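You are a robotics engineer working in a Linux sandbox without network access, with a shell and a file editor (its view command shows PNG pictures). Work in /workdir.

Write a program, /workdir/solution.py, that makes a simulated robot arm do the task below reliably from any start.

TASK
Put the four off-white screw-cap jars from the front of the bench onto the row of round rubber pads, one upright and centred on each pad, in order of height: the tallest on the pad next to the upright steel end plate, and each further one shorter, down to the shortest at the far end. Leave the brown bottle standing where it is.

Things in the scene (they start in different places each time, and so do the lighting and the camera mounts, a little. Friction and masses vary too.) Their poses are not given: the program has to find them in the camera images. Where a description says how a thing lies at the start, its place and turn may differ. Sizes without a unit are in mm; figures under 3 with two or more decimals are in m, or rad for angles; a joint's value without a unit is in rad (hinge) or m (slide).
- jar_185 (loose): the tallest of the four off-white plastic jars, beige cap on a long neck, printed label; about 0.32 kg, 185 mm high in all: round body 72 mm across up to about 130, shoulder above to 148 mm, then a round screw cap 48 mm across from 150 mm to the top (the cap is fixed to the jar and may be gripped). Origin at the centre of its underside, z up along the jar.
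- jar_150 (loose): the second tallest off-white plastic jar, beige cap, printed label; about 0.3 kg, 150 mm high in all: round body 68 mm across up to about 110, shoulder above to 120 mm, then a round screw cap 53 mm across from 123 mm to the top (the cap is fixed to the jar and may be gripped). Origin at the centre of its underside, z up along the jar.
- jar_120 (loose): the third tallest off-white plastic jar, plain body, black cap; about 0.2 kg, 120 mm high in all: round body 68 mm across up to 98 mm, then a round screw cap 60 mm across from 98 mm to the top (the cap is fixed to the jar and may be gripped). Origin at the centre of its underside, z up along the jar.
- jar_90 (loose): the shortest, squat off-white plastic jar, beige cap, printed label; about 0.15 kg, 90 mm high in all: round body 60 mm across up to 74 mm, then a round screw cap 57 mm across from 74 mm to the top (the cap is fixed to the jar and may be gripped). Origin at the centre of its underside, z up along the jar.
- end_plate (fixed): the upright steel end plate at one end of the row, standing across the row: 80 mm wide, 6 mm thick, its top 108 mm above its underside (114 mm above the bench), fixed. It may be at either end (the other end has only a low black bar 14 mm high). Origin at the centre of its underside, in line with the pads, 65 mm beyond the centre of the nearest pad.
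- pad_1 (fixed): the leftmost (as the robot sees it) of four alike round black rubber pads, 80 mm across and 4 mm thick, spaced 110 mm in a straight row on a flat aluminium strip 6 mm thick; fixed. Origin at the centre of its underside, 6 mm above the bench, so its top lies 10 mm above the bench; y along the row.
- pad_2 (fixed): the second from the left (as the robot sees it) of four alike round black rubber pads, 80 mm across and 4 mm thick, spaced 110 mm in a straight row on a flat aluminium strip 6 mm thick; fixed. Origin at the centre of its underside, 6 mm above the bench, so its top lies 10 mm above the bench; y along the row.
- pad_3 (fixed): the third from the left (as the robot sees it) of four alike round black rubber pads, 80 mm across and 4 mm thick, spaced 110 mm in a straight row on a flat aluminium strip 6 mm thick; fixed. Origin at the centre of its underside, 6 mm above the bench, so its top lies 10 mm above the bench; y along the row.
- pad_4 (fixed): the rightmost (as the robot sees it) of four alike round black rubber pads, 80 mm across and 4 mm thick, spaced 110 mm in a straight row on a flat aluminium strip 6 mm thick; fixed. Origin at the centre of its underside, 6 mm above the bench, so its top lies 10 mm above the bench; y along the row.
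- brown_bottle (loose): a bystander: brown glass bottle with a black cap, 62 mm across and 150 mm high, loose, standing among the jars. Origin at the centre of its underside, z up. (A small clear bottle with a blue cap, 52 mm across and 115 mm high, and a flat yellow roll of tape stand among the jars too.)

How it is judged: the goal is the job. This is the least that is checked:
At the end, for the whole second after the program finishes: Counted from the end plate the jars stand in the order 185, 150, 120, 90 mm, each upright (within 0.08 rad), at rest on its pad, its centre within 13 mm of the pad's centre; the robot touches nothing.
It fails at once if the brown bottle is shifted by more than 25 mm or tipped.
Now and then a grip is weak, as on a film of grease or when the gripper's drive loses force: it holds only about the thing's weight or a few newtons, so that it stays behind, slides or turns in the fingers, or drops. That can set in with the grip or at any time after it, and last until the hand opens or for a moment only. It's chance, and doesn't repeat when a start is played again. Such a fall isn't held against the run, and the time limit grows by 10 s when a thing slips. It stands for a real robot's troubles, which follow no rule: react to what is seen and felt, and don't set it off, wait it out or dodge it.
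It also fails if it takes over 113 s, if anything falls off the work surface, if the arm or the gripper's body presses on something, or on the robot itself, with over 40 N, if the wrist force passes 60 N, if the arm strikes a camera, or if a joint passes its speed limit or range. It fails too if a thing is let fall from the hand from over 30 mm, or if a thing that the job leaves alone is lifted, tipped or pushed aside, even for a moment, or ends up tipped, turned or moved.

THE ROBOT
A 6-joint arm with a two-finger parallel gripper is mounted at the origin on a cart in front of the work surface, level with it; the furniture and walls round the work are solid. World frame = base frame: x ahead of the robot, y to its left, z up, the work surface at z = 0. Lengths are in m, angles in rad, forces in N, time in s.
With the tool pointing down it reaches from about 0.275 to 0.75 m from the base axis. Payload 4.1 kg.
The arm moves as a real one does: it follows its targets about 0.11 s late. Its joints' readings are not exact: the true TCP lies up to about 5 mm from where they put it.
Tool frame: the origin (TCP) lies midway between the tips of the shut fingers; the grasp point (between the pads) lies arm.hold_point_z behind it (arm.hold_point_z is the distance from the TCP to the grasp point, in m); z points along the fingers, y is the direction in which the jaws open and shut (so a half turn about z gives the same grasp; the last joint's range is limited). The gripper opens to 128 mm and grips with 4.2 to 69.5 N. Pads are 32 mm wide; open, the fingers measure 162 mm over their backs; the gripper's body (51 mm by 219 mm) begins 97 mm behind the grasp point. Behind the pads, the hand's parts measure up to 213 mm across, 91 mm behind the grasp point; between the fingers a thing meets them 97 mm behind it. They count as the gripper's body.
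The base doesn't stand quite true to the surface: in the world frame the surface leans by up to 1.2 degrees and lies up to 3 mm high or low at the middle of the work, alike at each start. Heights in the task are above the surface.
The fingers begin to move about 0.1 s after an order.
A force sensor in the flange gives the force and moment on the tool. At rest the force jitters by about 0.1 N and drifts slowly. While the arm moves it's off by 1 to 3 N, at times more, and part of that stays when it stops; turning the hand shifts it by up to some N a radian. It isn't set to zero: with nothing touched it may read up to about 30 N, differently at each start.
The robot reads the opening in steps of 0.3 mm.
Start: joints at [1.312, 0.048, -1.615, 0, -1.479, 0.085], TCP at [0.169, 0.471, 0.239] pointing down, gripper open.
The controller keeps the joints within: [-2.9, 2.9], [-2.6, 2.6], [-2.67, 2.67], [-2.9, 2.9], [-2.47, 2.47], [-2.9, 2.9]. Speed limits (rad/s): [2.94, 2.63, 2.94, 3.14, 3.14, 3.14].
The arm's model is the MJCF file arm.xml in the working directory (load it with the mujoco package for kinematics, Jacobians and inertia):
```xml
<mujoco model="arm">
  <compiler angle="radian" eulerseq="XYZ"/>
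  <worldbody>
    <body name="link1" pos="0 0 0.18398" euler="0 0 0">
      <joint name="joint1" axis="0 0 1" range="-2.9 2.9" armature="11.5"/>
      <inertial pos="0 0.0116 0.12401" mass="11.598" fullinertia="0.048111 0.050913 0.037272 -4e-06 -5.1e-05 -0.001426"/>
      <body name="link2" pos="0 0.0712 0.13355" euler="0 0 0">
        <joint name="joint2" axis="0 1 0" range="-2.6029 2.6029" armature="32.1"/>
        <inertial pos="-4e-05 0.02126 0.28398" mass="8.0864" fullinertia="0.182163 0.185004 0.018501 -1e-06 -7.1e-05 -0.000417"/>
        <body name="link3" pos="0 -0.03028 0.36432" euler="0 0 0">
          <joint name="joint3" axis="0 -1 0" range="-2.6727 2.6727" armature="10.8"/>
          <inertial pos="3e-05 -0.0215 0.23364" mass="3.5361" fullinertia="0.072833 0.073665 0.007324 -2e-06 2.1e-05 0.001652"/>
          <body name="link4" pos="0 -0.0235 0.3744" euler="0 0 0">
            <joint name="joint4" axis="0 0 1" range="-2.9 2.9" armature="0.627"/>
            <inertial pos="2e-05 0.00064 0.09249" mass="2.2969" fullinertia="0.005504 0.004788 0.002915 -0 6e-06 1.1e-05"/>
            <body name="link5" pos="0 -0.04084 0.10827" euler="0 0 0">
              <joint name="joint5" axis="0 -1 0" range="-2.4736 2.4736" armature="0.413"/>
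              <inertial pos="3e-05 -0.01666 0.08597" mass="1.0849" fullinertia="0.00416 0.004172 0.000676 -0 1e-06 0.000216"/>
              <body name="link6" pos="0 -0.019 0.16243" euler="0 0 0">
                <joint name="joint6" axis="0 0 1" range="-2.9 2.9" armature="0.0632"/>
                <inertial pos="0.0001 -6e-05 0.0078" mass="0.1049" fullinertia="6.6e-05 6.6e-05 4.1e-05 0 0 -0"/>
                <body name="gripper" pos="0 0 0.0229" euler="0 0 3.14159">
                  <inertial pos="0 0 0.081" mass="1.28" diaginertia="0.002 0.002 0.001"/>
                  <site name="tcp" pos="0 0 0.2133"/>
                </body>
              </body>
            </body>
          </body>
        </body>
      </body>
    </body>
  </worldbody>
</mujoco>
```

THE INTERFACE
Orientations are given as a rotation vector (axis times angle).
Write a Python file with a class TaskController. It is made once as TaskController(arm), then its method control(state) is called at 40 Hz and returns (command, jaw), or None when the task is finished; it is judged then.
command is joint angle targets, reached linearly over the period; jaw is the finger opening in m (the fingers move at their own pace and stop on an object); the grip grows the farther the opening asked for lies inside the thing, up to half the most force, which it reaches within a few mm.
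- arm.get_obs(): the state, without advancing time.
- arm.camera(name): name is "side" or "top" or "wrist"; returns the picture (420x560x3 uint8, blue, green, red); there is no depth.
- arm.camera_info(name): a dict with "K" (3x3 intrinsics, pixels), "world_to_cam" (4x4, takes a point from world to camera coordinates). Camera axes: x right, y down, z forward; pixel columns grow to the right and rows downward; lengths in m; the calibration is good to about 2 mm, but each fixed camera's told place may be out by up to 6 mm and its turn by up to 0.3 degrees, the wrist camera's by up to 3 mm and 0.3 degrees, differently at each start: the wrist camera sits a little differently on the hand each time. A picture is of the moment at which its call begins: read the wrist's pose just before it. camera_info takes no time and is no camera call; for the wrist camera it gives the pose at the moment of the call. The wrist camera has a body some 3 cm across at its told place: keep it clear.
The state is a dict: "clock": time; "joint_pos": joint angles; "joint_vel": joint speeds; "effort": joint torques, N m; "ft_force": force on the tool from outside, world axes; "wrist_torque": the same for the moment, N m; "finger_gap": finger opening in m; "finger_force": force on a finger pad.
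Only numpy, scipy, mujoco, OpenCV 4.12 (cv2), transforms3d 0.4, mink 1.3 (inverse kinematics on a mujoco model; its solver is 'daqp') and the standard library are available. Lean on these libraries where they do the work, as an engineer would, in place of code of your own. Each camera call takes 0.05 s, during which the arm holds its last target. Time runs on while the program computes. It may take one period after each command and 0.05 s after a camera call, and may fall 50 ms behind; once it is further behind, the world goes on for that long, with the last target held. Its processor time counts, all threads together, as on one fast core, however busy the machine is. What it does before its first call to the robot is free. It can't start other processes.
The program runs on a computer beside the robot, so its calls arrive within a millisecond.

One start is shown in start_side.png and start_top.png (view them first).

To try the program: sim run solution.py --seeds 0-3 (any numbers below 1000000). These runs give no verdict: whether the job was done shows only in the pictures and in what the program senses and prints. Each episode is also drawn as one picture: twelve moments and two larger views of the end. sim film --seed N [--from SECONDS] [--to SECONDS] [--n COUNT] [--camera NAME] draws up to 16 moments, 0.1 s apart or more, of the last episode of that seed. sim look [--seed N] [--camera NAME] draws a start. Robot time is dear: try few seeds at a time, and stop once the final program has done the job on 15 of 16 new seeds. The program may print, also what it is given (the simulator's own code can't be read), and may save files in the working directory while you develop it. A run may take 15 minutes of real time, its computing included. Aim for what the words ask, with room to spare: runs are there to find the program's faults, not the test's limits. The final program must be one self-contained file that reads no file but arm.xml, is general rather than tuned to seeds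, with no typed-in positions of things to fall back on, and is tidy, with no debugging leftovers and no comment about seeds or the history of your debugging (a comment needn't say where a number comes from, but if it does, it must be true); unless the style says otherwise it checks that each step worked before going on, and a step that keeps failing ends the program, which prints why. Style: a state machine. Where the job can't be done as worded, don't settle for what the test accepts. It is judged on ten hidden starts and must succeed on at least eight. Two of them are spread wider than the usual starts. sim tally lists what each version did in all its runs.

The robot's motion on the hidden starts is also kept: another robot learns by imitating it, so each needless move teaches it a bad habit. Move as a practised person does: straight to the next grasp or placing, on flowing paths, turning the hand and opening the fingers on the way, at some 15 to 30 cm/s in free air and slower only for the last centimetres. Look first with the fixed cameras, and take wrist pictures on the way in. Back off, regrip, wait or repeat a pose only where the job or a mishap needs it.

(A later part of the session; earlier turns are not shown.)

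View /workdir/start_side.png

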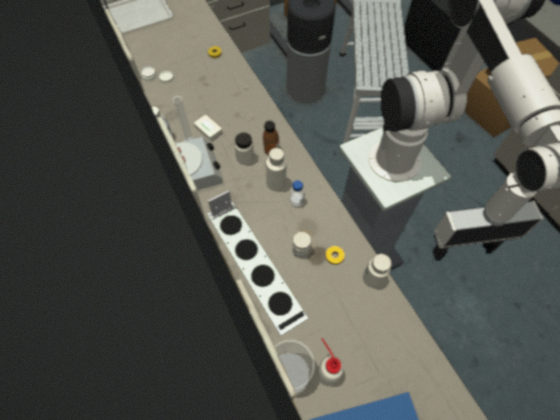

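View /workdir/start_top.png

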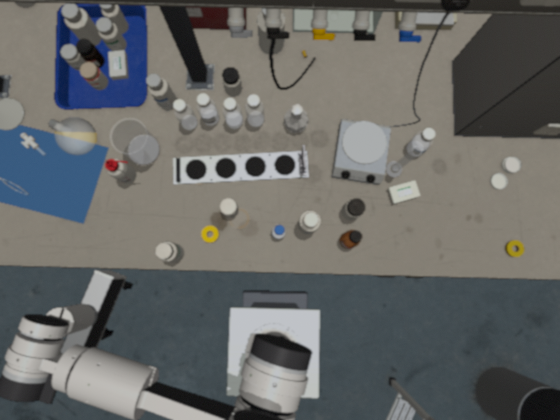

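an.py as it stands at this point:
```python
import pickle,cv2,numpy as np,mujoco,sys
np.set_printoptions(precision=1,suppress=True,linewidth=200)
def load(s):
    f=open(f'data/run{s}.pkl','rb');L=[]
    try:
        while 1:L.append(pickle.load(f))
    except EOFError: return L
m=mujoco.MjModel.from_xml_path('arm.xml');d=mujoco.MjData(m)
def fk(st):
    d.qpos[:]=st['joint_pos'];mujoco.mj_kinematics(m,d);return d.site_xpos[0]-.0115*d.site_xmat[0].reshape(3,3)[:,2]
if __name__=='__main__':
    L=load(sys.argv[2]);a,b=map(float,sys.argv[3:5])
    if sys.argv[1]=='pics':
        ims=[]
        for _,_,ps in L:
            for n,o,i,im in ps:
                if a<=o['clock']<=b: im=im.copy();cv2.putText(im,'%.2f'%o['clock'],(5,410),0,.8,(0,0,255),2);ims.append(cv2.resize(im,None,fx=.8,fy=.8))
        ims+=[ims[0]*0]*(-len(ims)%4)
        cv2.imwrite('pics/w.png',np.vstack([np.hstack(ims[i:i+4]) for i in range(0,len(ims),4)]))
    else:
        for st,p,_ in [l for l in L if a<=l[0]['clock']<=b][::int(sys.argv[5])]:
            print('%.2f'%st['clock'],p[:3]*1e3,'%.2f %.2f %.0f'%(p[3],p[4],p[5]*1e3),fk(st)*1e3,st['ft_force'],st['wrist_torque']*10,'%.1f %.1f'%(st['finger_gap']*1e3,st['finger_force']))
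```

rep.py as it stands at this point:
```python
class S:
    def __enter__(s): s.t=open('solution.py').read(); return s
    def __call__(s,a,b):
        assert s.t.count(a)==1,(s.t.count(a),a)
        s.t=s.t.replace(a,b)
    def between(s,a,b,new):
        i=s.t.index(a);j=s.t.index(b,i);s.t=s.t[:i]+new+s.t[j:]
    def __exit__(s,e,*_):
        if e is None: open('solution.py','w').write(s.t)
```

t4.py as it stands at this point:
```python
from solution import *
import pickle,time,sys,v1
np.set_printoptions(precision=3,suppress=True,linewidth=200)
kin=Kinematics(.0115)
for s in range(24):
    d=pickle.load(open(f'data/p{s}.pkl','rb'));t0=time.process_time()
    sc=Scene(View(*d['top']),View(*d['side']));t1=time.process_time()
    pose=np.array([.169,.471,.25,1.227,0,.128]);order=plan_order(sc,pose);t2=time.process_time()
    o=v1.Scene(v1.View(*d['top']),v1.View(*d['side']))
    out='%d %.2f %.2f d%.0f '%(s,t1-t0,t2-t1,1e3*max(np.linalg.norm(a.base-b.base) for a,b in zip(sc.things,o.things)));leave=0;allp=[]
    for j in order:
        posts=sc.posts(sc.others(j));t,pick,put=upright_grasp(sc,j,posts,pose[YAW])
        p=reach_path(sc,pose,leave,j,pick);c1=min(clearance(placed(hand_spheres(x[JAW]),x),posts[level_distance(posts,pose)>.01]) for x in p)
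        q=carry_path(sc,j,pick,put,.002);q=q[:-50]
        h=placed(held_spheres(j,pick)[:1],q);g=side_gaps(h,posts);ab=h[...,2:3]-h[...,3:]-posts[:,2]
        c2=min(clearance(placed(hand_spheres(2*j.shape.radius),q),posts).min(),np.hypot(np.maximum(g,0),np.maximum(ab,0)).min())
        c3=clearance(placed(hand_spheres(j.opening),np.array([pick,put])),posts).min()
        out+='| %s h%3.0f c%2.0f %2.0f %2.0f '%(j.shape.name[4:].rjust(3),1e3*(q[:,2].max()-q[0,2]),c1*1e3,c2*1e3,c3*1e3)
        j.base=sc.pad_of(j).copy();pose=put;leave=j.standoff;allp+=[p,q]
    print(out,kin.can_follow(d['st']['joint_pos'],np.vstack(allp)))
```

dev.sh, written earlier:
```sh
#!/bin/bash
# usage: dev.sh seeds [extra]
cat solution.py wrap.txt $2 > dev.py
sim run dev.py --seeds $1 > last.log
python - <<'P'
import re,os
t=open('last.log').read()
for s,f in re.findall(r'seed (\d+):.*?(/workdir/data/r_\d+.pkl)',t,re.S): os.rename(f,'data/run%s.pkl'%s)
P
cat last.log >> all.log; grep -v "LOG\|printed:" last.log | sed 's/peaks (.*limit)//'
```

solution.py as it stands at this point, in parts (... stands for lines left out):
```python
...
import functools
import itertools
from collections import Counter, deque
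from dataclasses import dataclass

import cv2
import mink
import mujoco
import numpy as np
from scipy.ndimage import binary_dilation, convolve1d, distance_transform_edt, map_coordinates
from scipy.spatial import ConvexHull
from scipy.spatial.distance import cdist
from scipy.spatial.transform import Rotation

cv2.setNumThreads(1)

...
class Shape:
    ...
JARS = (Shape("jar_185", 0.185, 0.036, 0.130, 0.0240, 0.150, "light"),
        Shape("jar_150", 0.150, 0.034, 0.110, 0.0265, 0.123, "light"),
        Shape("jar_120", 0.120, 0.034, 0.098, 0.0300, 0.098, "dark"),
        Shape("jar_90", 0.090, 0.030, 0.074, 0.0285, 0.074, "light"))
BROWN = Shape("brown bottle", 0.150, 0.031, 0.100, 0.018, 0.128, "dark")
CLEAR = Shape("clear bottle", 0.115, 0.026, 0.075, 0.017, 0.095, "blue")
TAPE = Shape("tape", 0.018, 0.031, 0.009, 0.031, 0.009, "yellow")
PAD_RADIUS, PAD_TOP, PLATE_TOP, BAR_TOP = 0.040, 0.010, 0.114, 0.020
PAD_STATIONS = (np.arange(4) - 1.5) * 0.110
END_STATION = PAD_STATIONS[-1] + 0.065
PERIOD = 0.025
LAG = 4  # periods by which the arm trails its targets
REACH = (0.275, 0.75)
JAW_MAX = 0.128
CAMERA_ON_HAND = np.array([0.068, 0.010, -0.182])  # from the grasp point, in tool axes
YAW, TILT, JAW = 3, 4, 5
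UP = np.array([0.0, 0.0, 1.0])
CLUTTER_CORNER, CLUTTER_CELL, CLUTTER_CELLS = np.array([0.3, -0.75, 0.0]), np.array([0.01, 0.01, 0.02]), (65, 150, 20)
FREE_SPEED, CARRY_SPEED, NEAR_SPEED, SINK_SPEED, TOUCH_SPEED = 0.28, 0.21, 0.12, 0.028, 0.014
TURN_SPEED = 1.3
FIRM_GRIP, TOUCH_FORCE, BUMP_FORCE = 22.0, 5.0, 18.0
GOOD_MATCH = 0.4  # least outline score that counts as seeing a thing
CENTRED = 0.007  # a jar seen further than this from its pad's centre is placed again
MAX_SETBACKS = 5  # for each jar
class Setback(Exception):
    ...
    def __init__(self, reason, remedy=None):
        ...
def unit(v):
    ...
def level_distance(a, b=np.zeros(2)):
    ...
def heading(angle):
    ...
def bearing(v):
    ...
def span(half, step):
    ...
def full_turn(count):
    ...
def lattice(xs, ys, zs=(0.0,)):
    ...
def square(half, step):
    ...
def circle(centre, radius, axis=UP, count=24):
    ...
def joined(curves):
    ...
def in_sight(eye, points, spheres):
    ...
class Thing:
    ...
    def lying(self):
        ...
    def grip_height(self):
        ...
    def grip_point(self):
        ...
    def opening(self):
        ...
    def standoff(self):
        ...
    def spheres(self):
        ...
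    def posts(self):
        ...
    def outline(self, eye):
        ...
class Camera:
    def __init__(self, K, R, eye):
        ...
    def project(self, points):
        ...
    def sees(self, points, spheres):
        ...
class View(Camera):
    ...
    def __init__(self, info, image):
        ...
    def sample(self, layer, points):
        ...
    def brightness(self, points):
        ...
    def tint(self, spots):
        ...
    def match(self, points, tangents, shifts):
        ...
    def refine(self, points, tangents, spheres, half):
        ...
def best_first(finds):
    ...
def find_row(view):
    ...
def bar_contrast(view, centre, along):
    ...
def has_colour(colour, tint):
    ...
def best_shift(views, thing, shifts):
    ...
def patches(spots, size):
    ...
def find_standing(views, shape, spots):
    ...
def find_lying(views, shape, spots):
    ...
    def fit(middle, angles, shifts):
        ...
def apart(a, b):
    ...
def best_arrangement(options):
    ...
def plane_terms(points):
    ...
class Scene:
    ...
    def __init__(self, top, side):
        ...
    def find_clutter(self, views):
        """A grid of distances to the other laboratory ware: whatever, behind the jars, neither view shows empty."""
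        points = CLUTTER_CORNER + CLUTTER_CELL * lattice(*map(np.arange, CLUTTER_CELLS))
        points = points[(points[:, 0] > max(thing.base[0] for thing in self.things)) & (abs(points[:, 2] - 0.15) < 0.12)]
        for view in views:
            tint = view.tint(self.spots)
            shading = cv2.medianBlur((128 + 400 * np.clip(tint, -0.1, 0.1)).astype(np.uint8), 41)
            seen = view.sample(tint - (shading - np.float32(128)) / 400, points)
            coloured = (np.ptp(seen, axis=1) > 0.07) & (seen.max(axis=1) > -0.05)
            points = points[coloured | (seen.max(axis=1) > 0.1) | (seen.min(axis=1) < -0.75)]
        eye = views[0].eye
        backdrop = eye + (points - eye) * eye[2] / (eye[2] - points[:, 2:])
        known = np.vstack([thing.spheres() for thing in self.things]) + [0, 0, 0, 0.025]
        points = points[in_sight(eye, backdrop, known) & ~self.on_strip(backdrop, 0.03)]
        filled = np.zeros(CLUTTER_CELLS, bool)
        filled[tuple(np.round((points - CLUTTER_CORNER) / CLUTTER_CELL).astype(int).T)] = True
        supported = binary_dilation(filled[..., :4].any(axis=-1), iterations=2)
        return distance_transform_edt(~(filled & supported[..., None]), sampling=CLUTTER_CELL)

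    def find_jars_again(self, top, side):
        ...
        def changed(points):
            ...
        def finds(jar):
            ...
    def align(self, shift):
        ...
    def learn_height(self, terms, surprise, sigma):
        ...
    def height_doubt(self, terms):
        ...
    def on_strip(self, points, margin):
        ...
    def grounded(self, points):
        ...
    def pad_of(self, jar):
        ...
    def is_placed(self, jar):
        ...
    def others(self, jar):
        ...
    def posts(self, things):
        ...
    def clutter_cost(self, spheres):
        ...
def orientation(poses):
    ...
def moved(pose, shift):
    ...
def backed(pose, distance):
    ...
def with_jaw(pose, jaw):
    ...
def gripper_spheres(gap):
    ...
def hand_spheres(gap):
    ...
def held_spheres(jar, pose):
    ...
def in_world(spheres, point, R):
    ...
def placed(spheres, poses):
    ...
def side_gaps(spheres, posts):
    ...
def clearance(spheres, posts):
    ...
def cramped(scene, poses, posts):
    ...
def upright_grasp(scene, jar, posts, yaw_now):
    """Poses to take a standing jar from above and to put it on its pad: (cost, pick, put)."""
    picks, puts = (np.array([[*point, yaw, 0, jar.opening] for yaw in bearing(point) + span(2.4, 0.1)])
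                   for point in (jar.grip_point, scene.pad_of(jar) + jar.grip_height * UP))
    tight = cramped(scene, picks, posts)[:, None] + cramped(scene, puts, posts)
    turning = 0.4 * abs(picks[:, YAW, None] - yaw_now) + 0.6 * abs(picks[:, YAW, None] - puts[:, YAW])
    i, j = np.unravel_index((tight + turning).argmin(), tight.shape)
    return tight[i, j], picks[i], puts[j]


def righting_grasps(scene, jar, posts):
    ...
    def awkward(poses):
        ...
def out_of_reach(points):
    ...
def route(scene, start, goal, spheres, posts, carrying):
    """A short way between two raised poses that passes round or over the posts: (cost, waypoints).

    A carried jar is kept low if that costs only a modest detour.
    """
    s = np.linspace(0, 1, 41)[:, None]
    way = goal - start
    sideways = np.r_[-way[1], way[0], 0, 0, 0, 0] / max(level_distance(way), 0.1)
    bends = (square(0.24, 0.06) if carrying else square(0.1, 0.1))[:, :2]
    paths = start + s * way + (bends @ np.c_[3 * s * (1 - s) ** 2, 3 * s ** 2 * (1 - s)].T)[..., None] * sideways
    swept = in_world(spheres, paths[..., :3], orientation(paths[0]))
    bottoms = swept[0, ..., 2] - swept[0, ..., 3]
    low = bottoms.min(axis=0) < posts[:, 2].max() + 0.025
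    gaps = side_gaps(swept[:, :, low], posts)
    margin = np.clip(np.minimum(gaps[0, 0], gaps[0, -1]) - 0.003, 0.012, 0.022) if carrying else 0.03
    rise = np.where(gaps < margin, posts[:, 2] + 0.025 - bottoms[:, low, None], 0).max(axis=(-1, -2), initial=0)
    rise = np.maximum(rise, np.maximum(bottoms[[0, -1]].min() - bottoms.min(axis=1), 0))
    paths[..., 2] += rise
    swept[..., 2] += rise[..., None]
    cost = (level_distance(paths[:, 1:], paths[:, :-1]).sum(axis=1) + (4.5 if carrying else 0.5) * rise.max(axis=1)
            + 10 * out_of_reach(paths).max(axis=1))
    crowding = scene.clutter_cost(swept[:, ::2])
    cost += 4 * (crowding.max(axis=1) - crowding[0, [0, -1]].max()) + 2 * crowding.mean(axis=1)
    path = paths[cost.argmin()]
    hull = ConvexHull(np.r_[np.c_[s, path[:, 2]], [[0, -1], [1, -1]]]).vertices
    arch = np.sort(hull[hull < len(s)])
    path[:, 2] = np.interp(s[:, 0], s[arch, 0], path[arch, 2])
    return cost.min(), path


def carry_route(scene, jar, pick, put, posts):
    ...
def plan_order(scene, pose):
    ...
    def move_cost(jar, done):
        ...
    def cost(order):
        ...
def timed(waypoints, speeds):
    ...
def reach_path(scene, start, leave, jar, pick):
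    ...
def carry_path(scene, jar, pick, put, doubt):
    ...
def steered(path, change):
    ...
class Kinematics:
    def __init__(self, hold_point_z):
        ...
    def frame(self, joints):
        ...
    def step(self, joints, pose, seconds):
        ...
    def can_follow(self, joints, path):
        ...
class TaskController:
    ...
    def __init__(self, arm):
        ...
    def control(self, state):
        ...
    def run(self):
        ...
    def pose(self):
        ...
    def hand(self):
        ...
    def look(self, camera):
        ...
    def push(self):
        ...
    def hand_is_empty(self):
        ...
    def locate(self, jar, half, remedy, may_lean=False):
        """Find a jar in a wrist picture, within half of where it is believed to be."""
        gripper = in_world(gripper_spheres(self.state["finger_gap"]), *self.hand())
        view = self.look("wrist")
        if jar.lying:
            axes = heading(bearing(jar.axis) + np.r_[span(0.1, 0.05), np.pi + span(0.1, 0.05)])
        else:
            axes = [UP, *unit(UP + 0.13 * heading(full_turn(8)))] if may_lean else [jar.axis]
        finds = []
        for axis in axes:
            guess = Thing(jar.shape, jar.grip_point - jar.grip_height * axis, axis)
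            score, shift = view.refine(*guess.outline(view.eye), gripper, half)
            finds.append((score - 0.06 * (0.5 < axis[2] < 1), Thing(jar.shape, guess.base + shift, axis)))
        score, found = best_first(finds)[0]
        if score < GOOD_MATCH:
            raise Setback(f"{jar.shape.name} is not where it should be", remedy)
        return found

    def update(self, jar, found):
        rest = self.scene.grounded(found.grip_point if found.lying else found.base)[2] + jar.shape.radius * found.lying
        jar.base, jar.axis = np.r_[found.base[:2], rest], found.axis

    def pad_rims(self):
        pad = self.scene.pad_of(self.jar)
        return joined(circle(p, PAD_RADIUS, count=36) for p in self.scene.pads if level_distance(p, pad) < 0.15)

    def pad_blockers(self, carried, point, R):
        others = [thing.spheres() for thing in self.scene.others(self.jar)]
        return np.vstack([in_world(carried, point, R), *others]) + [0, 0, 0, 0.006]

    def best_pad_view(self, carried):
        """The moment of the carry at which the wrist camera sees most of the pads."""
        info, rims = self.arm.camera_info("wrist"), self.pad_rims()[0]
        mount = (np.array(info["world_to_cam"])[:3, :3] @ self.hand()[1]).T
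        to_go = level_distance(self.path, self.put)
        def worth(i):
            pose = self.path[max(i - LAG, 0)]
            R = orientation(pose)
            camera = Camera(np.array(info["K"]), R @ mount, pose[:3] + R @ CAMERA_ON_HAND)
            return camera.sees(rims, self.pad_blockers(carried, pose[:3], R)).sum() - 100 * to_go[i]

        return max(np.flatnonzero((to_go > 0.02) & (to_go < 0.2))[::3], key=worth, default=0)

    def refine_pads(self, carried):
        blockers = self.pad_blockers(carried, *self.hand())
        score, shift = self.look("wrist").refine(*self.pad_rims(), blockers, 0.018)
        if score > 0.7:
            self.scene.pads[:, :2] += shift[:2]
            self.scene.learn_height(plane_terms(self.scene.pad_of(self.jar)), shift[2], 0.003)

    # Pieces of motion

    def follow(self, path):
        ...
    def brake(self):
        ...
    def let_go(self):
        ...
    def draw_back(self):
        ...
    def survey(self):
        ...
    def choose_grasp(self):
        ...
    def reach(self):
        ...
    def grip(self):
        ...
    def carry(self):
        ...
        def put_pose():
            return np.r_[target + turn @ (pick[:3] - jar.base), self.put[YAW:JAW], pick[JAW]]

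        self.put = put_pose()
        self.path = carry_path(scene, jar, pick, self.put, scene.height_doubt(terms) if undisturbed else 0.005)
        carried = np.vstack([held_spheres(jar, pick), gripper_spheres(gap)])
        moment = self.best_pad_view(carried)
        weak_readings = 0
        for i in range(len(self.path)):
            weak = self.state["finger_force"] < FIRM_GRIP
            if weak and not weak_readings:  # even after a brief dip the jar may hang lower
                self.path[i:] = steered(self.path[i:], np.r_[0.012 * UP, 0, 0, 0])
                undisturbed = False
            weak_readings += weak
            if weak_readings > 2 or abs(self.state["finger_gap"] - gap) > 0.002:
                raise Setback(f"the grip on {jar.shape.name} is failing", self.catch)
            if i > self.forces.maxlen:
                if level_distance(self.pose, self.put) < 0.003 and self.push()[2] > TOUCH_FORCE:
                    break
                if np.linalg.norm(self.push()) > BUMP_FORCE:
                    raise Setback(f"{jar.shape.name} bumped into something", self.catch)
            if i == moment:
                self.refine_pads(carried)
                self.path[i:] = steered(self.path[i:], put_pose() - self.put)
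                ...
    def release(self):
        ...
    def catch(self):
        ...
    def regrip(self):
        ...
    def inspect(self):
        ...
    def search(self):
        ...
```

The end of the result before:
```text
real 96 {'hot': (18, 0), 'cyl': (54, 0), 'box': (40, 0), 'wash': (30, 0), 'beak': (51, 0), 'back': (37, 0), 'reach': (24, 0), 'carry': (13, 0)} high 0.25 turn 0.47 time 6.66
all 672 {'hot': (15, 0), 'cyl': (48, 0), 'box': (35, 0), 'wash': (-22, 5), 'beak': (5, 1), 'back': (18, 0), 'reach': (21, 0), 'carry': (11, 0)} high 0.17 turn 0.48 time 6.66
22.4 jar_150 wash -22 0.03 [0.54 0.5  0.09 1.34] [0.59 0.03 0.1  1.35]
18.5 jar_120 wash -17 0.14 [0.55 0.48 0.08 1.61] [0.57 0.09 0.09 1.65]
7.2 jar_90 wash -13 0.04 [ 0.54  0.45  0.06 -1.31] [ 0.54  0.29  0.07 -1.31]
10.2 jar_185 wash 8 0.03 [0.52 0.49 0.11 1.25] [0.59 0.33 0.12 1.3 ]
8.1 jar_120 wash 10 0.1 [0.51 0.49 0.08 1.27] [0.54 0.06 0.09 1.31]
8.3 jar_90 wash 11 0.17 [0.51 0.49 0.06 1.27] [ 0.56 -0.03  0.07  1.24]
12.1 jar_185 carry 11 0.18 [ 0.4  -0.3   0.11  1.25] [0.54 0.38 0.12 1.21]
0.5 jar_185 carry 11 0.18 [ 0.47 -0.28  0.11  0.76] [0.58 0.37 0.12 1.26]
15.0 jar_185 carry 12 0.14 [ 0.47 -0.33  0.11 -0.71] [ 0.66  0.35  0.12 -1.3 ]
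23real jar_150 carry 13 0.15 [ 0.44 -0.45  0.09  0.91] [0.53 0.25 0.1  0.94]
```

```bash
cd /workdir; export OMP_NUM_THREADS=1; sed -i 's/any(axis=-1), iterations=2)/any(axis=-1), iterations=5)/' solution.py; python t7.py | head -7; python an.py pics 13 23 29; python an.py log 13 25.6 28 8
```

View /workdir/pics/w.png

```text
real 96 {'hot': (27, 0), 'cyl': (54, 0), 'box': (40, 0), 'wash': (33, 0), 'beak': (69, 0), 'back': (52, 0), 'reach': (24, 0), 'carry': (13, 0)} high 0.29 turn 0.59 time 6.71
all 672 {'hot': (15, 0), 'cyl': (50, 0), 'box': (35, 0), 'wash': (0, 2), 'beak': (17, 0), 'back': (18, 0), 'reach': (21, 0), 'carry': (11, 0)} high 0.19 turn 0.57 time 6.69
18.5 jar_120 wash 0 0.14 [0.55 0.48 0.08 1.31] [0.57 0.09 0.09 1.35]
16.1 jar_120 wash 5 0.06 [0.55 0.46 0.08 3.1 ] [0.65 0.07 0.09 0.91]
12.1 jar_185 carry 11 0.18 [ 0.4  -0.3   0.11  1.25] [0.54 0.38 0.12 1.21]
0.5 jar_185 carry 11 0.18 [ 0.47 -0.28  0.11  0.76] [0.58 0.37 0.12 1.26]
15.0 jar_185 carry 12 0.14 [ 0.47 -0.33  0.11 -0.51] [ 0.66  0.35  0.12 -1.3 ]
25.61 [ 530.3 -316.7   89.4] -0.34 0.00 45 [ 525.7 -340.4   87. ] [ 0.8 12.5 -0.4] [-0.8  1.2 -4.4] 58.1 34.7
25.81 [ 541.5 -276.7   93.3] -0.49 0.00 45 [ 535.6 -304.    93.8] [ 2.1 13.7  4.1] [ 0.6  1.2 -4.1] 58.1 34.7
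26.01 [ 552.9 -236.4   97. ] -0.65 0.00 45 [ 546.5 -262.7   96.9] [ 1.  14.8  0.8] [ 0.7  0.9 -4. ] 58.1 34.7
26.21 [ 564.2 -196.1   99.8] -0.80 0.00 45 [ 558.2 -222.4  100.6] [ 2.  13.6  2.7] [ 1.   1.  -3.7] 58.1 34.7
26.41 [ 575.6 -155.7  100.6] -0.96 0.00 45 [ 569.8 -182.   102.9] [ 0.2 17.3  3.5] [ 1.2  0.9 -3.3] 58.1 34.7
26.61 [ 586.6 -116.6   99.7] -1.11 0.00 45 [ 580.8 -141.5  103.1] [ 1.8 15.8  1.4] [ 1.4  0.8 -2.6] 58.1 34.7
26.86 [594.1 -90.1  92.7] -1.21 0.00 45 [ 591.1 -104.1  100.8] [ 1.  14.5  1.3] [ 0.8  0.6 -2.5] 58.1 34.7
27.06 [596.1 -82.9  84.2] -1.24 0.00 45 [596.8 -85.6  92.5] [ 2.6 15.4  2.4] [ 2.1  0.1 -2.3] 58.1 34.7
27.26 [596.2 -82.6  78.4] -1.24 0.00 45 [596.5 -82.7  83. ] [ 2.7 13.5  2.3] [ 1.3  0.5 -2.1] 58.1 34.7
27.46 [596.2 -82.6  73.1] -1.24 0.00 45 [596.3 -82.7  76.9] [ 2.8 14.5  2.9] [ 1.3  0.4 -2.2] 58.1 34.7
27.66 [596.2 -82.6  69.3] -1.24 0.00 45 [596.2 -82.7  71.7] [ 2.9 14.2  2.3] [ 1.5  0.4 -2.2] 58.1 34.7
27.86 [596.2 -82.6  66.5] -1.24 0.00 45 [596.2 -82.7  68.3] [ 2.4 14.1  2.1] [ 1.3  0.4 -2. ] 58.1 34.7
```

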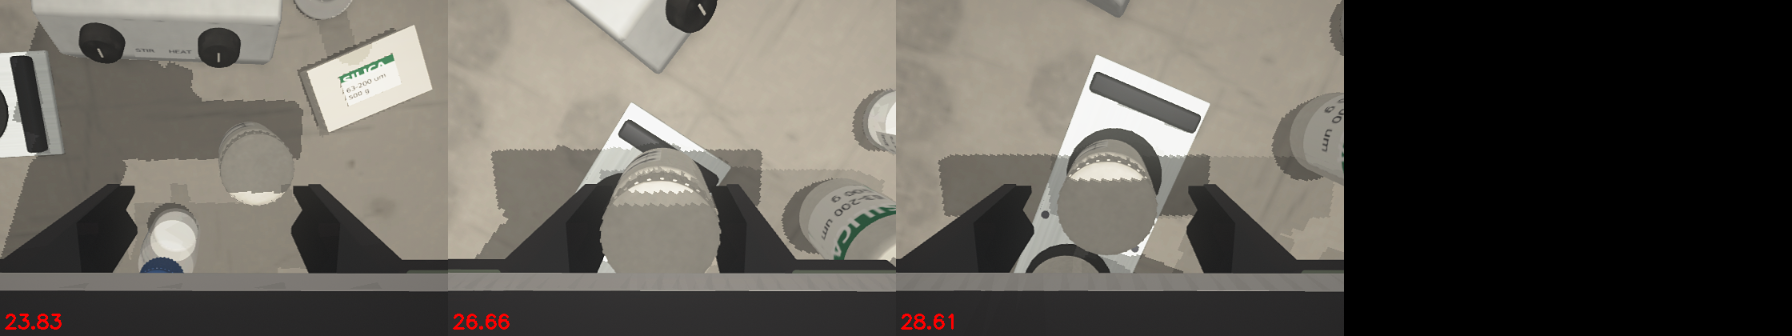

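```bash
cd /workdir; export OMP_NUM_THREADS=1; python - <<'E'
from rep import S
with S() as r:
    r('''    i, j = np.unravel_index((tight + turning).argmin(), tight.shape)
''','''    looking_back = np.maximum(heading(puts[:, YAW]) @ heading(bearing(picks[0] - puts[0])) - 0.5, 0)
    i, j = np.unravel_index((tight + turning + looking_back).argmin(), tight.shape)
''')
    r("    rise = np.maximum(rise, np.maximum(bottoms[[0, -1]].min() - bottoms.min(axis=1), 0))\n",
      "    rise = np.maximum(maximum_filter1d(rise, 3), bottoms[[0, -1]].min() - bottoms.min(axis=1))\n")
    r("distance_transform_edt, map_coordinates","distance_transform_edt, map_coordinates, maximum_filter1d")
    r('''            raise Setback(f"{jar.shape.name} is not where it should be", remedy)
        return found
''','''            raise Setback(f"{jar.shape.name} is not where it should be", remedy)
        if level_distance(found.base, self.scene.pad_of(jar)) < PAD_RADIUS:
            self.refine_pads(view, np.vstack([gripper, found.spheres()]))
        return found
''')
    r('''        """Find a jar in a wrist picture, within half of where it is believed to be."""''',
      '''        """Find a jar in a wrist picture, up to half from its believed place, and its pad if it is on it."""''')
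    r('''    def pad_blockers(self, carried, point, R):
        others = [thing.spheres() for thing in self.scene.others(self.jar)]
        return np.vstack([in_world(carried, point, R), *others]) + [0, 0, 0, 0.006]
''','''    def pad_blockers(self, gripper_and_jar):
        others = [thing.spheres() for thing in self.scene.others(self.jar)]
        return np.vstack([gripper_and_jar, *others]) + [0, 0, 0, 0.005]
''')
    r("self.pad_blockers(carried, pose[:3], R)","self.pad_blockers(placed(carried, pose))")
    r("PAD_RADIUS, count=36)","PAD_RADIUS, count=48)")
    r('''    def refine_pads(self, carried):
        blockers = self.pad_blockers(carried, *self.hand())
        score, shift = self.look("wrist").refine(*self.pad_rims(), blockers, 0.018)
''','''    def refine_pads(self, view, gripper_and_jar):
        score, shift = view.refine(*self.pad_rims(), self.pad_blockers(gripper_and_jar), 0.018)
''')
    r("                self.refine_pads(carried)\n",'''                self.refine_pads(self.look("wrist"), in_world(carried, *self.hand()))
''')
t=open('wrap.txt').read().replace("'%.2f'%max(_sc)","np.round(_sc[-2:],2)");open('wrap.txt','w').write(t)
E
python t7.py | head -6; python t4.py | cut -c1-18 | tr '\n' ' '; ./dev.sh 8,9,19,20,22,23
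```

```text
real 96 {'hot': (27, 0), 'cyl': (56, 0), 'box': (40, 0), 'wash': (33, 0), 'beak': (69, 0), 'back': (52, 0), 'reach': (24, 0), 'carry': (21, 0)} high 0.28 turn 0.66 time 6.78
all 672 {'hot': (15, 0), 'cyl': (50, 0), 'box': (35, 0), 'wash': (0, 2), 'beak': (17, 0), 'back': (18, 0), 'reach': (18, 0), 'carry': (20, 0)} high 0.24 turn 0.58 time 6.78
18.5 jar_120 wash 0 0.14 [0.55 0.48 0.08 1.31] [0.57 0.09 0.09 0.55]
16.1 jar_120 wash 5 0.06 [0.55 0.46 0.08 3.1 ] [0.65 0.07 0.09 0.91]
3.3 jar_90 wash 11 0.03 [0.49 0.04 0.06 0.48] [0.66 0.38 0.07 0.62]
3.3 jar_120 wash 11 0.03 [0.47 0.18 0.08 0.46] [0.66 0.27 0.09 0.89]
0 0.47 0.34 d1 | 1 1 0.46 0.34 d0 | 1 2 0.46 0.35 d1 | 1 3 0.46 0.35 d1 | 1 4 0.50 0.35 d1 | 1 5 0.51 0.37 d1 |   6 0.48 0.36 d1 | 1 7 0.45 0.34 d1 | 1 8 0.47 0.34 d1 | 1 9 0.49 0.34 d0 |   10 0.47 0.33 d1 |  11 0.53 0.34 d1 |  12 0.43 0.35 d1 |  13 0.47 0.36 d1 |  14 0.48 0.36 d1 |  15 0.46 0.35 d1 |  16 0.47 0.35 d1 |  17 0.51 0.34 d1 |  18 0.47 0.33 d1 |  19 0.44 0.32 d1 |  20 0.49 0.35 d1 |  21 0.46 0.35 d1 |  22 0.48 0.35 d1 |  23 0.57 0.34 d3 |  seed 8: ran (33.3 s, 0.9 s of it while the program computed)
  : {'wrist_N': 14.96, 'joint_speed': 0.51}
      2.80 jar_185 [0.429 0.109 0.   ] [0.74] [ 1.7 -4.  -5.5]  
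      touch 2.7 rise 139 padscore 0.98 [-2.4 10.6  4.4]
      8.78 jar_185 [0.641 0.234 0.01 ] [0.79 0.  ] [-0.1  2.  -3.7]  PADERR 2.0
      9.93 jar_120 [ 0.536  0.392 -0.   ] [0.75] [ 0.5  5.  -0.1]  
      touch -2.4 rise 138 padscore 0.95 [-3.5  6.8 10.8]
      16.35 jar_120 [0.651 0.016 0.008] [0.76 0.94] [-0.1  0.5 -0. ]  PADERR 0.5
      17.88 jar_150 [ 0.548 -0.183 -0.005] [0.75] [ -1.7  -3.  -10.9]  
      touch 0.8 rise 41 padscore 0.98 [-4.2  8.3 12.2]
      23.45 jar_150 [0.648 0.125 0.009] [0.73 0.94] [-3.8  0.5 -5.8]  PADERR 2.6
      25.57 jar_90 [ 0.443 -0.391 -0.009] [0.76] [-3.2  2.4 -1.9]  
      touch 0.0 rise 97 padscore 0.97 [-4.1  8.4 12.5]
      31.95 jar_90 [ 0.658 -0.095  0.006] [0.68 0.98] [0.5 3.2 1.1]  PADERR 3.1
    Every jar was seen standing centred on its pad.
seed 9: ran (32.21 s, 0.91 s of it while the program computed)
  : {'wrist_N': 17.62, 'joint_speed': 0.34}
      3.73 jar_90 [ 0.503 -0.125  0.   ] [0.66] [-7.8 -3.8 -8.8]  
      touch 4.2 rise 34 padscore 0.97 [-3.9  5.  13.7]
      9.16 jar_90 [0.66 0.24 0.01] [0.62 0.98] [ 1.4 -0.7 -0.4]  PADERR 1.9
      10.01 jar_185 [0.525 0.372 0.001] [0.7] [ 1.9  0.9 -5.6]  
      touch -0.1 rise 32 padscore 0.97 [-4.3  7.5 12.5]
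      16.48 jar_185 [ 0.677 -0.091  0.006] [0.69 0.98] [-0.6 -0.6 -1.5]  PADERR 1.8
      17.96 jar_120 [ 0.471 -0.384 -0.009] [0.76] [-2.1 -8.4 -2. ]  
      touch -0.1 rise 142 padscore 0.97 [-4.2  7.8 12.5]
      24.73 jar_120 [0.666 0.13  0.009] [0.73 0.98] [ 1.6 -0.1  1.6]  PADERR 2.3
      25.58 jar_150 [ 0.437  0.137 -0.003] [0.68] [-2.3  0.5 -2.5]  
      touch 0.2 rise 33 padscore 0.98 [-4.2  8.3 12.4]
      30.86 jar_150 [0.672 0.019 0.008] [0.72 0.98] [ 0.7 -0.3 -6.3]  PADERR 2.6
    Every jar was seen standing centred on its pad.
seed 19: ran (40.63 s, 0.98 s of it while the program computed)
  : {'wrist_N': 25.74, 'joint_speed': 0.5}
      2.57 jar_90 [0.455 0.236 0.   ] [0.61] [  1.2 -10.6  -5.6]  
      touch -6.7 rise 33 padscore 0.98 [-3.1 -6.9 16. ]
      8.42 jar_90 [ 0.577 -0.091  0.005] [0.65 0.97] [-2.  -5.3  3.1]  PADERR 7.8
    8.4 s, reach: jar_90 is off the centre of its pad
      8.57 jar_90 [ 0.575 -0.096  0.005] [0.6  0.99] [ 7.7 13.5 -0.3] [0.   0.13 0.99] PADERR 8.1
      8.57 jar_90 [ 0.582 -0.083  0.005] [0.72 0.99] [-0.8 -0.3 -1.1] [0.   0.13 0.99] PADERR 7.7
      touch 0.6 rise 25 padscore 0.96 [-3.1 -6.9 16. ]
      13.28 jar_90 [ 0.577 -0.089  0.005] [0.63 0.96] [  6.9 -14.4   4. ]  PADERR 15.2
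    13.3 s, reach: jar_90 is off the centre of its pad
      13.43 jar_90 [ 0.584 -0.104  0.005] [0.54 0.98] [-0.2 -0.9  0.5]  PADERR 16.0
      13.43 jar_90 [ 0.584 -0.105  0.005] [0.7  0.96] [-0.4  0.2 -1.8]  PADERR 15.9
      touch 0.5 rise 25 padscore 0.91 [-2.2 -6.8 15.9]
      17.61 jar_90 [ 0.577 -0.09   0.006] [0.67 0.97] [-1.7  0.2  3.4]  PADERR 1.9
      18.48 jar_185 [ 0.415 -0.192 -0.005] [0.62] [-11.3  -3.4  -7.2]  
      touch 4.0 rise 66 padscore 0.97 [-3.  -1.9 16.8]
      24.58 jar_185 [0.609 0.241 0.011] [0.75 0.  ] [-1.5  1.4 -0.4]  PADERR 2.1
      25.28 jar_120 [0.575 0.391 0.003] [0.82] [-0.3  5.8 -4.9]  
      touch 2.2 rise 66 padscore 0.96 [-3.6 -0.  14.5]
      30.91 jar_120 [0.587 0.018 0.007] [0.75 0.98] [-2.8 -0.9  0.4]  PADERR 5.6
      32.41 jar_150 [ 0.428 -0.34  -0.008] [0.68] [-10.5  -5.1  -4.9]  
      touch 0.5 rise 78 padscore 0.95 [-3.7  0.9 14.8]
      39.28 jar_150 [0.598 0.132 0.008] [0.66 0.92] [ 0.7  2.1 -3.8]  PADERR 2.6
    Every jar was seen standing centred on its pad.
seed 20: ran (33.0 s, 0.9 s of it while the program computed)
  : {'wrist_N': 20.45, 'joint_speed': 0.46}
      3.83 jar_185 [ 0.557 -0.146  0.   ] [0.7] [ 2.1  1.3 -8.1]  
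      touch 3.8 rise 45 padscore 0.98 [-3.6 -0.8 12.6]
      10.12 jar_185 [0.57 0.35 0.01] [0.68 0.98] [-0.6 -0.4 -3. ]  PADERR 3.2
      11.32 jar_90 [0.445 0.363 0.   ] [0.71] [ 4.3  6.4 -7.3]  
      touch 1.1 rise 32 padscore 0.98 [-4.1  7.3 11.4]
      16.68 jar_90 [0.57  0.021 0.007] [0.68 0.95] [ 2.   0.9 -0.7]  PADERR 2.6
      18.35 jar_120 [ 0.49  -0.375 -0.008] [0.72] [-2.7  1.3 -0.9]  
      touch 6.6 rise 153 padscore 0.94 [-3.6  7.4 11.3]
      25.80 jar_120 [0.57  0.132 0.008] [0.69 0.92] [-0.9 -0.4 -1.8]  PADERR 0.4
      26.48 jar_150 [ 0.444  0.077 -0.003] [0.67] [ 0.4  3.7 -0.6]  
      touch 0.7 rise 63 padscore 0.98 [-3.2 10.3 11.8]
      31.65 jar_150 [0.569 0.241 0.01 ] [0.73 0.96] [-2.   0.6 -7.2]  PADERR 2.9
    Every jar was seen standing centred on its pad.
seed 22: ran (30.13 s, 0.88 s of it while the program computed)
  : {'wrist_N': 18.06, 'joint_speed': 0.45}
      1.96 jar_120 [0.358 0.423 0.   ] [0.79] [ 3.3 -1.2 -3.1]  
      touch -1.5 rise 33 padscore 0.98 [-1.4 -2.7  0.5]
      7.28 jar_120 [0.581 0.206 0.009] [0.78 0.98] [-0.8 -0.5 -2.8]  PADERR 0.9
      8.71 jar_185 [ 0.554 -0.178 -0.001] [0.73] [ -1.4  -4.2 -11.4]  
      touch 1.2 rise 140 padscore 0.98 [-5.6  7.3 12.9]
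      14.46 jar_185 [ 0.586 -0.014  0.005] [0.74 0.98] [ 2.3 -0.7 -3.9]  PADERR 2.7
      16.06 jar_150 [ 0.394 -0.387 -0.012] [0.64] [-7.  -7.4 -6.1]  
      touch -1.5 rise 146 padscore 0.98 [-6.   7.1 12.9]
      23.28 jar_150 [0.584 0.096 0.006] [0.77 0.99] [-2.9  0.7 -4.2]  PADERR 2.5
      24.16 jar_90 [ 0.431  0.254 -0.003] [0.62] [-0.8 -0.3 -2.4]  
      touch 0.6 rise 47 padscore 0.97 [-5.6  8.2 12.8]
      28.78 jar_90 [0.578 0.316 0.009] [0.68 0.98] [ 0.4 -0.7 -1.8]  PADERR 0.7
    Every jar was seen standing centred on its pad.
seed 23: ran (33.64 s, 0.94 s of it while the program computed)
  : {'wrist_N': 17.77, 'joint_speed': 0.49}
      2.74 jar_90 [0.402 0.146 0.   ] [0.7] [ 4.3 -1.7 -6.7]  
      touch -0.7 rise 33 padscore 0.98 [-1.4 -0.2 -0.2]
      7.12 jar_90 [0.516 0.033 0.009] [0.72 0.98] [ 1.6  1.1 -1. ]  PADERR 1.8
      7.99 jar_185 [ 0.52  -0.159 -0.001] [0.67] [-6.6 -4.9 -7.7]  
      touch 4.2 rise 35 padscore 0.94 [-2.4  7.7 13.3]
      14.67 jar_185 [0.544 0.363 0.013] [0.73 0.  ] [-0.3  0.4 -6.3]  PADERR 0.5
      15.47 jar_120 [0.416 0.353 0.002] [0.81] [-3.4  4.4  0. ]  
      touch 0.5 rise 68 padscore 0.97 [-2.3  9.  13.1]
      21.29 jar_120 [0.525 0.143 0.01 ] [0.8  0.97] [-0.5 -0.3 -2.4]  PADERR 1.0
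      23.49 jar_150 [ 0.446 -0.45  -0.009] [0.59] [-12.   -9.4  -3.6]  
      touch -0.8 rise 164 padscore 0.95 [-2.4  8.2 12.6]
      32.29 jar_150 [0.535 0.253 0.011] [0.69 0.93] [ 0.9 -0.  -7.2]  PADERR 1.1
    Every jar was seen standing centred on its pad.
seed 8 drawn, picture: /workdir/pics/film_53_8.png
seed 9 drawn, picture: /workdir/pics/film_53_9.png
seed 19 drawn, picture: /workdir/pics/film_53_19.png
seed 20 drawn, picture: /workdir/pics/film_53_20.png
seed 22 drawn, picture: /workdir/pics/film_53_22.png
seed 23 drawn, picture: /workdir/pics/film_53_23.png
6 run
```

```bash
cd /workdir; cp data/run19.pkl data/runE.pkl; python an.py pics 19 1 18; python an.py log 19 3.4 8.4 6; python an.py log 20 24.3 25.4 3
```

View /workdir/pics/w.png

```text
3.42 [456.2 225.4  56. ] 1.18 0.00 45 [456.3 225.6  56.4] [-2.8 -6.6  6.4] [-0.5  0.7  0.4] 91.9 0.0
3.57 [456.2 225.4  56. ] 1.18 0.00 45 [456.7 225.8  56.7] [-2.4 -6.1  7.4] [-0.5  0.8  0.4] 69.1 0.0
3.72 [456.2 225.4  56.1] 1.18 0.00 45 [456.8 225.9  56.8] [-1.8 -5.7  9.1] [ 0.2 -0.5  0.4] 57.9 34.7
3.87 [456.2 225.4  59.2] 1.18 0.00 45 [456.8 225.9  56.8] [-2.1 -5.6  7.7] [0.4 0.9 0.4] 57.9 31.6
4.02 [456.9 224.7  70.5] 1.18 0.00 45 [454.7 224.7  59.1] [-3.2 -5.7  4. ] [-0.6  0.9  0.4] 57.9 31.5
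4.17 [463.6 218.2  83.5] 1.18 0.00 45 [456.2 223.8  71.7] [-2.7 -4.8  3.8] [-0.1  1.4  0.5] 57.6 31.5
4.32 [479.4 200.9  88.6] 1.19 0.00 45 [467.1 217.4  87.4] [-3.9 -5.3  6.4] [0.6 1.3 0.4] 57.6 31.5
4.47 [497.8 176.2  89. ] 1.19 0.00 45 [484.6 198.4  92.2] [-3.4 -3.2  5.9] [0.1 0.7 0.4] 57.6 31.5
4.62 [513.2 148.9  89. ] 1.20 0.00 45 [502.  172.   90.4] [-1.  -4.4  5. ] [-0.5  0.4  0.4] 57.6 31.5
4.77 [525.3 120.   89. ] 1.21 0.00 45 [516.5 143.8  89.6] [-1.8 -6.   2.7] [-0.3  0.3  0.4] 57.6 31.5
4.92 [534.9  90.   89. ] 1.22 0.00 45 [528.3 114.6  89.9] [-3.4 -6.7  5.2] [-0.5  0.4  0.4] 57.6 31.5
5.07 [542.6  59.5  89. ] 1.23 0.00 45 [537.5  84.5  90.1] [-2.2 -7.   3.7] [-0.4  0.5  0.4] 57.6 31.5
5.22 [549.2  28.7  89. ] 1.24 0.00 45 [544.8  53.8  90.2] [-3.1 -6.7  4.8] [-0.5  0.6  0.4] 57.6 31.5
5.37 [555.7  -2.1  89. ] 1.24 0.00 45 [551.3  22.9  90.2] [-1.6 -6.3  5. ] [-0.5  0.6  0.3] 57.6 31.5
5.52 [562.6 -32.1  88.9] 1.25 0.00 45 [557.7  -8.   90.3] [-2.  -6.4  4.8] [-0.6  0.7  0.4] 57.6 31.5
5.67 [569.4 -57.6  88.9] 1.26 0.00 45 [564.5 -37.7  90.3] [-3.6 -7.2  4.8] [-0.9  0.6  0.4] 57.6 31.5
5.87 [574.7 -76.3  88.5] 1.26 0.00 45 [572.8 -66.6  89.7] [-3.5 -6.   4.9] [-1.2 -0.1  0.3] 57.6 31.5
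6.02 [576.7 -87.6  86.2] 1.27 0.00 45 [575.2 -78.2  88.6] [-2.4 -5.7  3.6] [-0.5  0.6  0.4] 57.6 31.5
6.17 [576.7 -91.   82.4] 1.27 0.00 45 [576.9 -88.6  86.1] [-1.9 -6.8  3.6] [-1.3  0.3  0.4] 57.6 31.5
6.32 [576.7 -91.1  78.4] 1.27 0.00 45 [576.8 -91.   81.9] [-2.7 -6.8  5. ] [-0.6  0.6  0.4] 57.6 31.5
6.47 [576.7 -91.1  75.1] 1.27 0.00 45 [576.5 -91.   78. ] [-2.3 -6.3  4.9] [-0.6  0.6  0.4] 57.6 31.5
6.62 [576.7 -91.1  72.8] 1.27 0.00 45 [576.6 -91.   74.8] [-2.2 -6.4  4.8] [-0.7  0.6  0.4] 57.6 31.5
6.77 [576.7 -91.1  70.7] 1.27 0.00 45 [576.7 -91.   72.4] [-2.  -6.   4.8] [-0.6  0.6  0.3] 57.6 31.5
6.92 [576.7 -91.1  68.6] 1.27 0.00 45 [576.9 -91.1  70.6] [-3.2 -7.1  9.5] [-4.   1.8  0.3] 57.6 31.5
7.07 [576.7 -91.1  66.5] 1.27 0.00 45 [577.1 -91.2  68.8] [-2.8 -8.1  9. ] [-4.   2.5  0.4] 57.6 31.5
7.22 [576.7 -91.1  64.4] 1.27 0.00 45 [576.9 -91.2  66.3] [-2.9 -8.1  9.3] [-4.7  1.4  0.3] 57.9 31.5
7.37 [576.7 -91.1  62.3] 1.27 0.00 45 [577.  -91.2  64.1] [-2.1 -7.1 10.1] [-1.9 -1.   0.3] 57.9 31.5
7.52 [576.7 -91.1  60.2] 1.27 0.00 45 [577.1 -91.2  62.2] [-2.3 -6.9 11.1] [-0.9 -0.9  0.3] 57.9 31.5
7.67 [576.7 -91.1  58.1] 1.27 0.00 45 [577.  -91.2  60. ] [-1.2 -6.9 10.3] [-1.3 -2.3  0.4] 57.9 31.5
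7.82 [576.7 -91.1  59.4] 1.27 0.00 92 [577.  -91.2  59.4] [-4.8 -6.8 23.4] [0.5 8.6 0.3] 57.9 34.8
7.97 [576.7 -91.1  59.9] 1.27 0.00 92 [576.4 -91.1  58.8] [-3.  -6.8  5.9] [-0.5  0.8  0.3] 80.9 0.0
8.12 [576.7 -91.1  68.7] 1.27 0.00 92 [575.5 -91.   59.1] [-2.8 -5.9  6. ] [-0.4  0.4  0.3] 91.6 0.0
8.27 [576.4 -90.9  96. ] 1.27 0.00 92 [573.7 -90.8  68.8] [-3.4 -6.4  4.6] [-0.5  0.6  0.3] 91.9 0.0
24.30 [570.  131.8 106.7] -0.67 0.00 48 [570.  131.8 109.4] [12.  -5.4 -2. ] [-0.8 -0.9  2.4] 65.5 34.7
24.38 [570.  131.8 105.5] -0.67 0.00 48 [569.9 131.8 107.5] [11.5 -5.7 -1.3] [-0.8 -0.9  2.4] 65.5 34.7
24.45 [570.  131.8 104.4] -0.67 0.00 48 [569.9 131.8 106.1] [11.3 -5.1 -1.4] [-0.6 -1.   2.3] 65.5 34.7
24.52 [570.  131.8 103.3] -0.67 0.00 48 [569.9 131.8 105. ] [11.3 -5.  -1.6] [-0.6 -0.9  2.2] 65.5 34.7
24.60 [570.  131.8 102.3] -0.67 0.00 48 [570.  131.8 104.1] [11.1 -5.5 -0.5] [-0.7 -0.9  2.3] 65.5 34.7
24.68 [570.  131.8 101.2] -0.67 0.00 48 [570.1 131.9 103.2] [11.3 -5.2 -1.6] [-0.7 -1.   2.3] 65.5 34.7
24.75 [570.  131.8 100.2] -0.67 0.00 48 [570.1 131.8 102.1] [11.3 -6.1 -1.1] [-0.7 -0.9  2.5] 65.5 34.7
24.82 [570.  131.8  99.1] -0.67 0.00 48 [570.1 131.8 101. ] [11.3 -5.3 -1.2] [-0.7 -0.9  2.3] 65.5 34.7
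24.90 [570.  131.8  98.1] -0.67 0.00 48 [570.  131.8  99.9] [11.5 -5.6 -1.6] [-0.7 -1.   2.4] 65.5 34.7
24.98 [570.  131.8  97. ] -0.67 0.00 48 [570.  131.8  98.8] [11.2 -5.8 -1.4] [-0.6 -1.   2.4] 65.5 34.7
25.05 [570.  131.8  96. ] -0.67 0.00 48 [570.  131.8  97.7] [10.8 -5.7 -1.7] [-0.7 -1.   2.4] 65.5 34.7
25.12 [570.  131.8  97.4] -0.67 0.00 100 [570.4 131.5  97.2] [10.  -6.7 15.8] [-2.6  2.   2.1] 65.5 34.8
25.20 [570.  131.8  97.4] -0.67 0.00 100 [570.5 131.5  97.2] [12.1 -4.8  0.9] [-0.3 -1.7  2.4] 67.1 0.0
25.27 [570.  131.8  97.5] -0.67 0.00 100 [570.4 131.5  97.2] [11.6 -5.6  1.1] [-0.9 -0.7  2.4] 78.6 0.0
25.35 [570.  131.8  98.4] -0.67 0.00 100 [570.4 131.5  97.2] [11.7 -5.4  1.1] [-0.7 -1.   2.4] 93.2 0.0
```

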